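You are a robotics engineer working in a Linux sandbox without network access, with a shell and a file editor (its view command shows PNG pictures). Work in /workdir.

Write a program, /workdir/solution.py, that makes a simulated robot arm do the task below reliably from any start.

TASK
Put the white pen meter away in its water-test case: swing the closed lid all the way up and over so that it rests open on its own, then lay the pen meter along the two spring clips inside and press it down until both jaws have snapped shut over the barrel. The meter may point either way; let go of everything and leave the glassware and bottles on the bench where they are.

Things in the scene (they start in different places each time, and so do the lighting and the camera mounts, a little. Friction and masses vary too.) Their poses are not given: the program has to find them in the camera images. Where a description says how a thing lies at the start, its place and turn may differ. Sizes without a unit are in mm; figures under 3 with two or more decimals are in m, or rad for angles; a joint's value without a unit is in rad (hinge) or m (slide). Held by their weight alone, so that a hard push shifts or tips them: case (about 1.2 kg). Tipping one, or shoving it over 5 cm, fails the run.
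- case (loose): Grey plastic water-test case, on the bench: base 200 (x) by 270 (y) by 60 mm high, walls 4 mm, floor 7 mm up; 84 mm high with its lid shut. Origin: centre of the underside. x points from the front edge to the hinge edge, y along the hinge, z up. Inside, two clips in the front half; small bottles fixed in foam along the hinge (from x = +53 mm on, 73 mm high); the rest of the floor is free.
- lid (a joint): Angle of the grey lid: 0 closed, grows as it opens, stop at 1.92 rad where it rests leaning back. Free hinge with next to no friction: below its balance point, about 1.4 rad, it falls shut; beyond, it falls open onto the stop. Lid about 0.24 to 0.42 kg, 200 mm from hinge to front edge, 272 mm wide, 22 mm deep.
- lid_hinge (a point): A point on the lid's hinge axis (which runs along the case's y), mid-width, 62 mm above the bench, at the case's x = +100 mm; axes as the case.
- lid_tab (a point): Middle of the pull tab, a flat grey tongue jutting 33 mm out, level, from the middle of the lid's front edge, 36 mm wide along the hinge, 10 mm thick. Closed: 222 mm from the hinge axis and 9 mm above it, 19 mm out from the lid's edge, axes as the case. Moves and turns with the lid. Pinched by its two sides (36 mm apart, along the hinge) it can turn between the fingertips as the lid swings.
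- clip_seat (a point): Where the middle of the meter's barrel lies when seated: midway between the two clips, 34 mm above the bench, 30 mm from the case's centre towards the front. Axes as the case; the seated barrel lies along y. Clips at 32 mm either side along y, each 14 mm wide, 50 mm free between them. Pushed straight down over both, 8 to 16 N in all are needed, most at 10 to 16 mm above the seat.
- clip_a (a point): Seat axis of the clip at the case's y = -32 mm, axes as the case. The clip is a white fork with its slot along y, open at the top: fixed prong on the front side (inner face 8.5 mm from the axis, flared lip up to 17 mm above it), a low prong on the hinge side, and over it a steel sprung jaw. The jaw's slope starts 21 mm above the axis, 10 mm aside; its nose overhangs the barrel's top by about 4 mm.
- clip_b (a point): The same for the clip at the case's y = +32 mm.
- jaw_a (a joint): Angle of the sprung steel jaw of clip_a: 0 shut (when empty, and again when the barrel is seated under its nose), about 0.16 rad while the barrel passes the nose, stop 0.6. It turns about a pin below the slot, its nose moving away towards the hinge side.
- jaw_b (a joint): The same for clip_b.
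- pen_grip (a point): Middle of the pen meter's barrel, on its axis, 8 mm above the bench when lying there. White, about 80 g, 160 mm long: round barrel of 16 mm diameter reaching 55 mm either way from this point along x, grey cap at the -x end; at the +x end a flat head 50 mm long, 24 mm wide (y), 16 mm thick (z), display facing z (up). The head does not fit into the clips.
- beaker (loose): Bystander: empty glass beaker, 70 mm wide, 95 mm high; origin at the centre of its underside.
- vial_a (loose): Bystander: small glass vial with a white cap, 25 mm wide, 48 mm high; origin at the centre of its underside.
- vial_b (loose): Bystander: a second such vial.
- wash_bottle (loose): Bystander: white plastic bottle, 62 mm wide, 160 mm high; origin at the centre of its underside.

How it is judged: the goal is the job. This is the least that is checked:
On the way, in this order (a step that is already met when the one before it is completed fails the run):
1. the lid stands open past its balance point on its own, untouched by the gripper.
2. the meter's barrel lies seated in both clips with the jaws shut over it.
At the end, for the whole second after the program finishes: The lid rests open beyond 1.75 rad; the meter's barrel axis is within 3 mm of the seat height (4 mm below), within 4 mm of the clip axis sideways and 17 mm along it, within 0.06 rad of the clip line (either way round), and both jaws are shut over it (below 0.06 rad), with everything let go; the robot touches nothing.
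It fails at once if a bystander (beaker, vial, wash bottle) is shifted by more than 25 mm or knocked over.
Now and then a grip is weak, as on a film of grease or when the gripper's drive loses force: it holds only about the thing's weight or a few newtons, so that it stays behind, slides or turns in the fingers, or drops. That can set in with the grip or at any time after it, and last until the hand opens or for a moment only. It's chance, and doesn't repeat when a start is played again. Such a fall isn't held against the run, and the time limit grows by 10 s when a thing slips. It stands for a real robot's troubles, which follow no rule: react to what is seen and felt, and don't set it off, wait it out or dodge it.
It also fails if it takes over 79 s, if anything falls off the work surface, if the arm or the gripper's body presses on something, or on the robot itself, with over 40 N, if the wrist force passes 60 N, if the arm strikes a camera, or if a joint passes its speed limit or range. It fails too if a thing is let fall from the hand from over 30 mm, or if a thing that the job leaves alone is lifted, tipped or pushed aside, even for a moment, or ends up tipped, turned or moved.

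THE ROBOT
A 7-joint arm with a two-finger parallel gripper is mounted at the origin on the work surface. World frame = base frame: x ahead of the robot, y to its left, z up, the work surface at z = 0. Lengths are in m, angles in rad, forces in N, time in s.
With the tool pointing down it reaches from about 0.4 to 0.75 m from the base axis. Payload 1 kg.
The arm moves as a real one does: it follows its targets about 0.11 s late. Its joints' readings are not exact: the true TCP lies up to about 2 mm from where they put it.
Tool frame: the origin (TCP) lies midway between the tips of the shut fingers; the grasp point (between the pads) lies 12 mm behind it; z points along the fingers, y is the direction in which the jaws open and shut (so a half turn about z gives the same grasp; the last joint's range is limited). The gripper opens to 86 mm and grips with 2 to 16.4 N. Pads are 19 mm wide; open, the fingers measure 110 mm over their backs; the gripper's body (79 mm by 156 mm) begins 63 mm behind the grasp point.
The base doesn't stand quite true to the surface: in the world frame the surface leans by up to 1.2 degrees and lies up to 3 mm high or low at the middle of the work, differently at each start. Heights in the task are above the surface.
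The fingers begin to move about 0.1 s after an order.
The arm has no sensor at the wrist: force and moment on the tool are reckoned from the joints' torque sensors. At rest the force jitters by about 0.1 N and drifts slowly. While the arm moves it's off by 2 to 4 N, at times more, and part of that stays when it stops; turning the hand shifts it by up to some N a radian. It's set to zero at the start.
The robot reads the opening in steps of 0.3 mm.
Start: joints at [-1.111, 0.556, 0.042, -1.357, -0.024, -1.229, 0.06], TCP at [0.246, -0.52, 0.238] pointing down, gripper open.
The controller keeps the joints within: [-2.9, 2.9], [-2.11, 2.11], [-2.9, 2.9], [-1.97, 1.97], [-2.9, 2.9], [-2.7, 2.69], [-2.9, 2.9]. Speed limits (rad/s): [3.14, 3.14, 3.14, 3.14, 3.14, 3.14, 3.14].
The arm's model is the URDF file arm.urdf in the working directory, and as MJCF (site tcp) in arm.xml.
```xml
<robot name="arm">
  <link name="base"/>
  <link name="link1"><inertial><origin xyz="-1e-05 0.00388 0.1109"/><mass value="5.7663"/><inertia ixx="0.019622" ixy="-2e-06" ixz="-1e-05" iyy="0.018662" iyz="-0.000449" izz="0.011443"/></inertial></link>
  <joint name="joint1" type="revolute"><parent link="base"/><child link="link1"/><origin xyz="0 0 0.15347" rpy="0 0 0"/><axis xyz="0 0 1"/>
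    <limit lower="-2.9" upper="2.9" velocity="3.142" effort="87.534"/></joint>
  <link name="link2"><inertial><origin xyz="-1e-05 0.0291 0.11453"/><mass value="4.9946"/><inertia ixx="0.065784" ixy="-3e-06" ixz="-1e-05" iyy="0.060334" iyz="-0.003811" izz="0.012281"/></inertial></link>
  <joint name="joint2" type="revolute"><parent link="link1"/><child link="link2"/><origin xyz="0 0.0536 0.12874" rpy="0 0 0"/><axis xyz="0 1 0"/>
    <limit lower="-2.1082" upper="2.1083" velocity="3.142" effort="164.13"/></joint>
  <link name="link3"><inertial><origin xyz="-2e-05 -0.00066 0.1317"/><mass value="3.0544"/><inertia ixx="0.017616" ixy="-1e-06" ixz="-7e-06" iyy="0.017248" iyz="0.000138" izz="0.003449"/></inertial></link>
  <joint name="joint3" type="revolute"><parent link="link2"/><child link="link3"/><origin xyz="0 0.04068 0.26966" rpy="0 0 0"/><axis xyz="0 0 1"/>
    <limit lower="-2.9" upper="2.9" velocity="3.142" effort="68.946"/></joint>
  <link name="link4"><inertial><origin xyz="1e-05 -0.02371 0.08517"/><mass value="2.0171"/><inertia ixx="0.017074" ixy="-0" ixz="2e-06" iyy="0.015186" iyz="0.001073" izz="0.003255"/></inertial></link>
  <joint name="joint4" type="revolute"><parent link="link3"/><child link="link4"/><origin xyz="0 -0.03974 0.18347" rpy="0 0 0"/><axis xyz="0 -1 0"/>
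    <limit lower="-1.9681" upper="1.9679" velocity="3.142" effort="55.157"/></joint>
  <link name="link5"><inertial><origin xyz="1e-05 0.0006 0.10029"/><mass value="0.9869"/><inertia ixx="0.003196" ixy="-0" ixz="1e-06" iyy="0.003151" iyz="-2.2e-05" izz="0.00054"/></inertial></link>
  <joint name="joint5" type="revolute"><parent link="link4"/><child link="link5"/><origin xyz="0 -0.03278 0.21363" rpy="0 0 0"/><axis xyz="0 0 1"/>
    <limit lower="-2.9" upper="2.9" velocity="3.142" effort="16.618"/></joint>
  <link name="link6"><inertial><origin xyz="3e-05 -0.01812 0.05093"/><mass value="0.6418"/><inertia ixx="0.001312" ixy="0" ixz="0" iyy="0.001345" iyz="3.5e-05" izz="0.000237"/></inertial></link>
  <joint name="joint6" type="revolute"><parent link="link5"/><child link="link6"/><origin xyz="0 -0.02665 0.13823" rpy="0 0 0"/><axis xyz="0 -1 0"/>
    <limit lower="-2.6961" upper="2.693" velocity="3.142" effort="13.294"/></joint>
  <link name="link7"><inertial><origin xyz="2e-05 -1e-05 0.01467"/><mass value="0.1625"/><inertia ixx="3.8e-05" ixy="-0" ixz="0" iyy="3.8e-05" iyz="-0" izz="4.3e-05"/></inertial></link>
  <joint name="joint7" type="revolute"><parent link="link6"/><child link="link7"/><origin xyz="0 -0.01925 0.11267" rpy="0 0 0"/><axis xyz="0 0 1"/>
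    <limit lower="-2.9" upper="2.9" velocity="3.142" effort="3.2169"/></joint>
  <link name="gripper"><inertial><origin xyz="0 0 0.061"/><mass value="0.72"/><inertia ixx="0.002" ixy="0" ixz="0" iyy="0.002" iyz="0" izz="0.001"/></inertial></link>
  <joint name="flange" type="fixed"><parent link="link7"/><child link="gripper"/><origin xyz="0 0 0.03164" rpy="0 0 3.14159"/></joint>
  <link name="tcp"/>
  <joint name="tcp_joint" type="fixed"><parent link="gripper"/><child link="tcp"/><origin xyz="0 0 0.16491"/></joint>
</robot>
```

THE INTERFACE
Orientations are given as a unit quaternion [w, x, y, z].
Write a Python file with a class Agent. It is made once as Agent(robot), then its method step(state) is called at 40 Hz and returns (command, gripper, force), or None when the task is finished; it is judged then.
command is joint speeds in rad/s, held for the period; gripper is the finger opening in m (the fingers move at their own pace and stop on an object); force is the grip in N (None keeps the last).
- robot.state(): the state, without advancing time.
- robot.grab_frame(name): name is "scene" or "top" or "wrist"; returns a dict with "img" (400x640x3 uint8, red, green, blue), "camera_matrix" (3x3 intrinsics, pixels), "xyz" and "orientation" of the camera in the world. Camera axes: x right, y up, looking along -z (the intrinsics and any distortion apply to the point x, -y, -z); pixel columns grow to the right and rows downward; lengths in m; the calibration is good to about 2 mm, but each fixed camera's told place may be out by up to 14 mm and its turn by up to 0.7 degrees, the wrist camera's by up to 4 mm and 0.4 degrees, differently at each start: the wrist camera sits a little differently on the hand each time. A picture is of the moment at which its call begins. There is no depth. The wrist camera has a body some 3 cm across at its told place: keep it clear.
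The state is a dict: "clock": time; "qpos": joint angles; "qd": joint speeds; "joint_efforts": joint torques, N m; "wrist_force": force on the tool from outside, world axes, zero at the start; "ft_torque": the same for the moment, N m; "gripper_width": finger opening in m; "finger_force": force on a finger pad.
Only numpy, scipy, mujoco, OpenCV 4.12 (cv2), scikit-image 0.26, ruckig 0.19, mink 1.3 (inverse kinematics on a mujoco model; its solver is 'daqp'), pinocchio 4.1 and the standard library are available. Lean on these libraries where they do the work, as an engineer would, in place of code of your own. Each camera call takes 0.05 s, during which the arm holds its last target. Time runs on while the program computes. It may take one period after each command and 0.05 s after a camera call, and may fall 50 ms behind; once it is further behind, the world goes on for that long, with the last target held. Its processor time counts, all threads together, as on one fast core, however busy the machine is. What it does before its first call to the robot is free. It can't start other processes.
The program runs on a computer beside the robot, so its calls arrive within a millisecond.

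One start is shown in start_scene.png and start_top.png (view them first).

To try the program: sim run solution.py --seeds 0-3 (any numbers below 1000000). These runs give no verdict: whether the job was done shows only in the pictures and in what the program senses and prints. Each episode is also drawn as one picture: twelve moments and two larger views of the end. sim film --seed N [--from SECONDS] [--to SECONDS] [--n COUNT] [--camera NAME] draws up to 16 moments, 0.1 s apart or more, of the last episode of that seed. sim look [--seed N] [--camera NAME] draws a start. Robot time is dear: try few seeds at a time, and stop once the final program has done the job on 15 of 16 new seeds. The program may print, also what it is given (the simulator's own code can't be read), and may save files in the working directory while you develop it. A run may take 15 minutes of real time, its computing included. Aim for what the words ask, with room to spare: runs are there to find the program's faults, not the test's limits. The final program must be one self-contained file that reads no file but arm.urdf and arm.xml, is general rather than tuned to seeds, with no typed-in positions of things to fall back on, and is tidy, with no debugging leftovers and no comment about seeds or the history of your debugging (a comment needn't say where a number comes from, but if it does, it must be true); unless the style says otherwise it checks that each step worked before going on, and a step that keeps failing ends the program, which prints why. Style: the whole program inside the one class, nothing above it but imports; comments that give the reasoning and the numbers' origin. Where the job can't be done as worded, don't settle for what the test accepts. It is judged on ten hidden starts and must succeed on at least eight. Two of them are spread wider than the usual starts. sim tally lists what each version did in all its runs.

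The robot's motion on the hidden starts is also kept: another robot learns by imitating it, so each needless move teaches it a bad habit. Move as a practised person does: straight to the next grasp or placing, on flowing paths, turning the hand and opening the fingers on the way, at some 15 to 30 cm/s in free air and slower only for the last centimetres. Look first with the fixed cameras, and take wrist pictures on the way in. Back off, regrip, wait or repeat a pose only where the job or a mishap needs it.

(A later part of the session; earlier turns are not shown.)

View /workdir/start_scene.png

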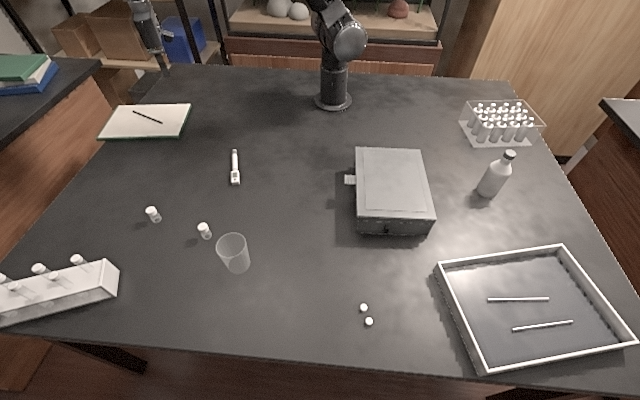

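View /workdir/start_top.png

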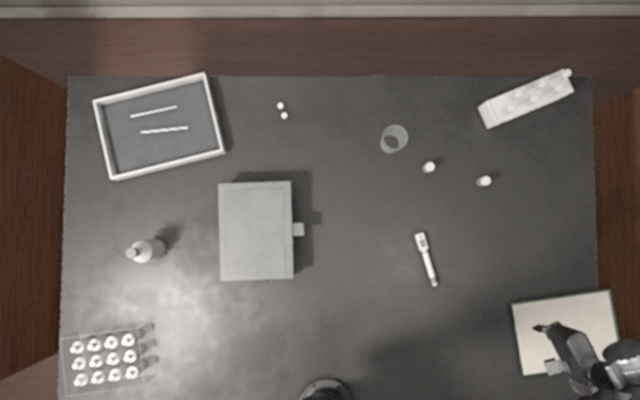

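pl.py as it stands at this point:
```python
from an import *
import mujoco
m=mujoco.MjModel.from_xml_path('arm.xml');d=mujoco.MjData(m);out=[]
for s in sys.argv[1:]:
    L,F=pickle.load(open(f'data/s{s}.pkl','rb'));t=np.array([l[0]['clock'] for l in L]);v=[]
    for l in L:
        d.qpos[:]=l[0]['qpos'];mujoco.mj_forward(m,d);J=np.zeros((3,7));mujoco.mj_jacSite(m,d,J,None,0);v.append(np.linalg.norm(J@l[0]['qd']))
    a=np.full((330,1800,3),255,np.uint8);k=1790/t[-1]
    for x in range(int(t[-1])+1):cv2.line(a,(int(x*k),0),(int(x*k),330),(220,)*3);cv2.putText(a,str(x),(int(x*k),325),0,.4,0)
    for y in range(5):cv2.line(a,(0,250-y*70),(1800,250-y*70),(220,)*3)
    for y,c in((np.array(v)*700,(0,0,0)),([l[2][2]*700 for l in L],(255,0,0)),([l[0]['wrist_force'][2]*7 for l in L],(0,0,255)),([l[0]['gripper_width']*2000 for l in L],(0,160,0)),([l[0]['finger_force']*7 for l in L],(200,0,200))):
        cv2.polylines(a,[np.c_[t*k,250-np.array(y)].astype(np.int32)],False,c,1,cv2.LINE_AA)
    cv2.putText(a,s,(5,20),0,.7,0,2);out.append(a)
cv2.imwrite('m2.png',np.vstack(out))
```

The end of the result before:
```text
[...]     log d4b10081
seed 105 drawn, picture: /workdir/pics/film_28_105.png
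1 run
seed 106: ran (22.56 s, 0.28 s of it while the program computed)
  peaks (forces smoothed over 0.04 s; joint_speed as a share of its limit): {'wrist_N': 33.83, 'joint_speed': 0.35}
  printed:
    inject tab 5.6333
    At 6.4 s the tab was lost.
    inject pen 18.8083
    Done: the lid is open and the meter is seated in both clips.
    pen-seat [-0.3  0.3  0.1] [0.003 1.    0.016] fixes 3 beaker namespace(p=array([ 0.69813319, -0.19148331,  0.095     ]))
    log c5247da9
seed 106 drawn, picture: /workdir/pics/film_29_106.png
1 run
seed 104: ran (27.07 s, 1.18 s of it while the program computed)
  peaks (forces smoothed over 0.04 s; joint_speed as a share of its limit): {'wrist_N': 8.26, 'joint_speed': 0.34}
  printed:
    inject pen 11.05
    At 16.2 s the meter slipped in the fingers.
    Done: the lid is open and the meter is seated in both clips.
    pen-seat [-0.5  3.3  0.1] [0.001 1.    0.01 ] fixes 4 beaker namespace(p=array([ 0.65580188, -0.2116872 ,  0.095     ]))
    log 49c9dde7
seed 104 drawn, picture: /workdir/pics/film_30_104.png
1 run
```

```bash
cd /workdir; python an.py 104 f 11 18 | cut -c1-200; python an.py 105 f 13.5 26 3 | cut -c1-200; python an.py 105 l 17.5 18.2 3;  python an.py 105 l 19.6 22.6 5; python pl.py 104 105 106
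```

View /workdir/m.png

View /workdir/m2.png

```text
19 11.12 wrist z49 m[  83.6    5.3 -144.1] | pen NO 13/15,0/6,0/6 [ 572.4 -270.5   51.4] [-83.8   1.1  18.1] | pen ok 13/15,6/6,6/6 [ 571.9 -272.1   53.2] [-80.6  10.9  18.5]
20 11.68 wrist z150 m[  83.6    5.4 -144.2] | pen NO 0/15,0/6,0/6 [ 586.4 -191.8  153.7] [-66.    0.6  13.9] | pen NO 4/16,0/6,0/6 [ 584.2 -185.2  151.4] [-60.9  20.1  14.9]
21 12.20 wrist z160 m[  83.6    5.4 -144.2] | pen NO 1/15,0/6,0/6 [601.  -69.  163.5] [-44.5   0.4   7.5] | pen NO 4/16,2/6,2/6 [603.4 -70.7 160.8] [-44.4   1.1   7.5] | case ok 6/6,19/21 [635.2  91.9
22 17.10 wrist z89 m[  83.6    5.4 -144.1] | pad ok 11/18 | pen NO 17/24,4/6,0/4 [ 568.8 -307.5   12.5] [97.8  1.7  0. ] | pen NO 9/26,2/6,0/6 [ 562.6 -351.3   67.1] [94.5 30.6  0. ]
25 13.50 wrist z138 m[  80.2    1.3 -144.7] | pen NO 1/20,0/6,0/6 [601.6  92.  143.1] [-2.6  0.1  0.2] | pen NO 1/23,2/6,4/6 [605.   91.9 139. ] [-2.6 17.9  0.3] | case ok 6/7,0/16 [611.9 158.2   2.1]
26 14.55 wrist z134 m[  80.2    1.3 -144.7] | pad ok 17/18 | pen NO 9/26,4/6,6/6 [584.9 242.3  31.8] [171.    6.8   0. ] | pen NO 10/26,0/6,4/6 [551.  245.8  30. ] [-5.3 -3.6  0. ]
27 15.94 wrist z220 m[  80.2    1.3 -144.7] | pad ok 16/18 | pen NO 9/26,4/6,2/6 [680.9 218.5  78. ] [171.8   8.9   0. ] | pen NO 9/26,2/6,6/6 [609.3 254.8   8.9] [-6.8  2.5  0. ] | pen ok 13/26,4/6,2
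28 16.91 wrist z210 m[  80.2    1.3 -144.7] | pad ok 16/18 | pen NO 6/26,2/6,0/6 [647.1 255.2   4.3] [-7.  2.  0.] | pen NO 10/26,2/6,6/6 [644.2 250.2   4.3] [-8.  2. -0.] | case ok 13/16,8/32 [612.  
29 17.16 wrist z167 m[  80.2    1.2 -144.6] | pen NO 5/26,0/6,0/6 [647.1 255.2   4.2] [-7.  2.  0.] | pen NO 10/26,4/6,6/6 [639.7 242.    4.4] [-10.2   2.   -0.1] | case ok 12/14,10/32 [611.8 159.    
30 17.41 wrist z113 m[  80.2    1.2 -144.6] | pen NO 8/26,0/6,0/6 [647.  255.2   4.2] [-7.  2.  0.] | pen NO 11/26,2/6,4/6 [634.  242.5   4.6] [-5.4  2.   0.1] | case ok 13/16,14/32 [611.5 159.5   1.8
31 17.66 wrist z80 m[  80.3    1.2 -144.6] | pen NO 2/26,0/6,0/6 [646.9 255.2   4.2] [-7.  2.  0.] | pen NO 16/26,0/2,0/6 [675.9 274.6   3.3] [-6.  2.  0.] | case NO 2/16,0/32 [611.5 159.5   1.8] [86.
32 18.46 wrist z104 m[  80.3    1.2 -144.6] | pen ok 20/26,6/6,4/6 [598.2  68.2  15.8] [-5.4  1.   0. ]
33 19.48 wrist z130 m[  80.3    1.2 -144.6] | pen ok 8/26,4/6,6/6 [599.4  68.4  16. ] [-5.2  0.8  0. ] | case ok 13/16,15/32 [611.4 159.5   2.1] [86.  -0.1  0.4]
34 19.73 wrist z150 m[  80.4    1.2 -144.6] | pen ok 7/26,6/6,6/6 [600.1  68.2  15.5] [-5.   0.6  0. ] | case ok 12/14,16/32 [611.5 159.5   2.3] [86.  -0.1  0.4]
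35 19.98 wrist z135 m[  80.4    1.3 -144.5] | case ok 12/13,22/32 [611.6 159.2   2.3] [86.  -0.1  0.4]
36 20.23 wrist z104 m[  80.4    1.2 -144.5] | pen ok 7/26,6/6,6/6 [600.9  69.3  15.9] [-4.8  0.4  0. ] | case ok 13/14,21/22 [611.7 159.2   2.2] [86.  -0.1  0.4]
37 20.48 wrist z81 m[  80.4    1.3 -144.5] | pen ok 14/26,6/6,6/6 [601.3  70.8  15.9] [-4.6  0.2  0. ] | case ok 11/14,21/22 [611.6 159.2   1.9] [86.1 -0.1  0.4]
38 20.73 wrist z66 m[  80.4    1.4 -144.6] | pen ok 15/26,4/6,6/6 [601.2  71.1  15.8] [-4.7  0.2  0. ] | case ok 12/15,20/21 [611.6 159.3   1.8] [86.1 -0.   0.4]
39 20.98 wrist z53 m[  80.3    1.5 -144.6] | pen ok 15/26,4/6,6/6 [601.1  71.   16. ] [-4.7 -0.   0. ] | case ok 12/15,20/21 [611.6 159.3   1.7] [86.1  0.1  0.5]
40 21.23 wrist z40 m[  80.4    1.5 -144.6] | pen ok 12/26,6/6,6/6 [601.3  71.   15.9] [-4.8 -0.1  0. ] | case ok 12/14,19/20 [611.5 159.4   1.5] [86.2  0.1  0.5]
41 21.48 wrist z28 m[  80.4    1.5 -144.6] | pen ok 10/26,6/6,6/6 [601.4  71.2  15.9] [-4.8 -0.2  0.1] | case ok 10/13,18/19 [611.5 159.3   1.3] [86.2  0.1  0.5]
42 21.73 wrist z15 m[  80.4    1.5 -144.6] | pen ok 12/26,4/6,6/6 [601.3  71.4  15.7] [-4.8 -0.3  0.1] | case ok 10/13,19/19 [611.5 159.4   1.3] [86.2  0.1  0.5]
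43 22.23 wrist z11 m[  80.4    1.5 -144.6] | pen ok 11/24,6/6,6/6 [601.4  70.1  15.8] [-4.7 -0.6 -0.1] | case ok 7/9,20/22 [611.6 159.7   1.5] [86.3  0.1  0.5]
44 23.15 wrist z90 m[  80.4    1.6 -144.5] | pad ok 15/18 | pen ok 24/26,6/6,6/6 [602.   72.4  16.6] [-1.8 -0.9  0. ]
45 23.86 wrist z91 m[  80.4    1.6 -144.5] | pen ok 23/26,6/6,6/6 [601.7  72.3  16.7] [-1.8 -1.3  0. ] | case NO 0/15,0/22 [611.5 159.7   1.5] [86.3  0.1  0.5] | case ok 11/14,21/22 [609.3 157.5   1.6
46 24.11 wrist z81 m[  80.4    1.6 -144.5] | pen ok 22/26,6/6,6/6 [601.8  72.3  16.6] [-1.8 -1.2 -0. ] | case ok 11/14,20/21 [609.3 157.5   1.6] [85.5  0.2  0.5]
47 24.36 wrist z59 m[  80.4    1.6 -144.5] | pen ok 24/26,6/6,6/6 [601.9  72.2  16.5] [-1.8 -1.3 -0. ] | case ok 9/13,19/20 [609.4 157.4   1.5] [85.5  0.2  0.5]
48 24.61 wrist z43 m[  80.4    1.6 -144.5] | pen ok 25/26,6/6,6/6 [602.   72.2  16.6] [-1.8 -1.5 -0. ] | case ok 8/13,23/28 [609.4 157.4   1.7] [85.4  0.3  0.5]
49 24.86 wrist z31 m[  80.4    1.6 -144.5] | pen ok 26/26,6/6,6/6 [602.   72.2  16.9] [-1.8 -1.6 -0. ] | case ok 9/14,22/27 [609.5 157.2   1.8] [85.4  0.3  0.5]
50 25.11 wrist z18 m[  80.4    1.6 -144.5] | pen ok 24/26,6/6,6/6 [602.   72.2  16.9] [-1.8 -1.7 -0. ] | case ok 8/13,24/27 [609.4 157.3   1.8] [85.4  0.3  0.4]
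17.51 [648.9 250.8  95.9] err [ 0.7 -0.  -4.9] F [-3.5 -1.2  1.5] w 28.4 ff 0.0
17.58 [651.  251.6  87. ] err [-1.1  0.5 -4.7] F [-3.2 -2.4  1.9] w 28.1 ff 0.0
17.66 [652.1 251.9  79.7] err [-2.   0.8 -2.6] F [-3.7 -2.   1.3] w 28.1 ff 0.0
17.78 [652.8 252.7  75.7] err [-2.4  1.1 -9.7] F [-7.4 -3.  13.3] w 28.1 ff 4.8
17.86 [652.8 252.7  75.5] err [ -2.4   1.1 -10.1] F [-10.7  -3.3  22.9] w 28.1 ff 9.1
17.93 [652.8 252.7  75.5] err [ -2.3   1.3 -13.9] F [-7.4 -3.2 18.4] w 28.1 ff 7.6
18.01 [652.8 253.7  75.7] err [-2.3  0.3 -0.1] F [-4.6 -2.1 11.4] w 29.4 ff 5.3
18.08 [652.7 254.   75.9] err [-2.3  0.1  1.5] F [-1.5 -2.   4.6] w 29.9 ff 2.0
18.16 [649.1 252.4  76.9] err [1.3 1.6 6. ] F [-4.  -3.5  0.1] w 29.9 ff 0.0
19.60 [632.7 184.7 142.9] err [ -5.4 -21.4   1.2] F [-2.  -1.9  0. ] w 28.1 ff 0.0
19.73 [625.  153.5 150.2] err [-1.6 -6.4 -3.4] F [-1.7 -0.2  1. ] w 28.1 ff 0.0
19.90 [616.2 108.9 144.9] err [-4.5 -9.4 -7.5] F [-1.9 -0.8 -0.2] w 28.1 ff 0.0
20.07 [609.2  82.2 122.8] err [ -2.6  -4.3 -12.4] F [-4.2 -1.1  0.7] w 28.1 ff 0.0
20.20 [608.9  75.5 107.6] err [ -3.5  -2.3 -10.6] F [-2.7 -1.4 -0.2] w 28.1 ff 0.0
20.38 [606.6  71.6  87.8] err [-1.7 -1.3 -7.5] F [-3.3 -0.6  0.2] w 28.1 ff 0.0
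20.55 [606.2  70.8  76.1] err [-1.2 -0.9 -1.6] F [-2.3 -1.3 -1.3] w 28.1 ff 0.0
20.68 [605.9  70.2  68.9] err [-0.8 -0.  -1.1] F [-2.3 -2.  -0.8] w 28.1 ff 0.0
20.85 [605.5  70.5  59.4] err [-0.3  0.  -3.5] F [-2.5 -1.6  0.1] w 28.1 ff 0.0
20.98 [605.4  70.6  52.9] err [-0.2  0.  -0.2] F [-2.7 -1.  -0.3] w 28.1 ff 0.0
21.15 [605.4  70.6  44.1] err [-0.2  0.1 -1.1] F [-3.3 -2.  -0.3] w 28.1 ff 0.0
21.32 [605.3  70.7  35.3] err [-0.2  0.  -1.2] F [-2.7 -1.5  0. ] w 28.1 ff 0.0
21.45 [605.5  70.7  29.2] err [-0.3  0.  -0.1] F [-2.9 -0.4  0.6] w 28.1 ff 0.0
21.62 [605.5  70.6  20.4] err [-0.1  0.1 -2.2] F [-3.6 -1.5  1. ] w 28.1 ff 0.0
21.80 [605.2  70.9  12.2] err [ 0.2 -0.   0.3] F [-2.9 -0.6  0.8] w 28.1 ff 0.0
21.93 [605.2  70.8  10.8] err [0.1 0.2 0. ] F [-2.8 -0.7  0.5] w 26.8 ff 0.0
22.05 [605.3  69.5  10.9] err [ 0.1  1.4 -0.1] F [-2.9 -1.7  1.3] w 19.6 ff 16.4
22.18 [605.3  69.5  10.9] err [0.1 1.4 0.3] F [-2.6 -2.2  2.5] w 19.6 ff 16.4
22.35 [600.6  71.1  18.6] err [ 4.8  0.1 17. ] F [-1.7 -2.3 -5.2] w 19.9 ff 16.4
22.48 [600.2  74.2  43.2] err [ 5.2 -3.1  6.3] F [-4.6  2.3 -2.9] w 20.9 ff 16.7
22.60 [605.2  72.2  54.8] err [ 0.2 -1.   0.8] F [-2.6  0.4  0.2] w 31.5 ff 0.0
```

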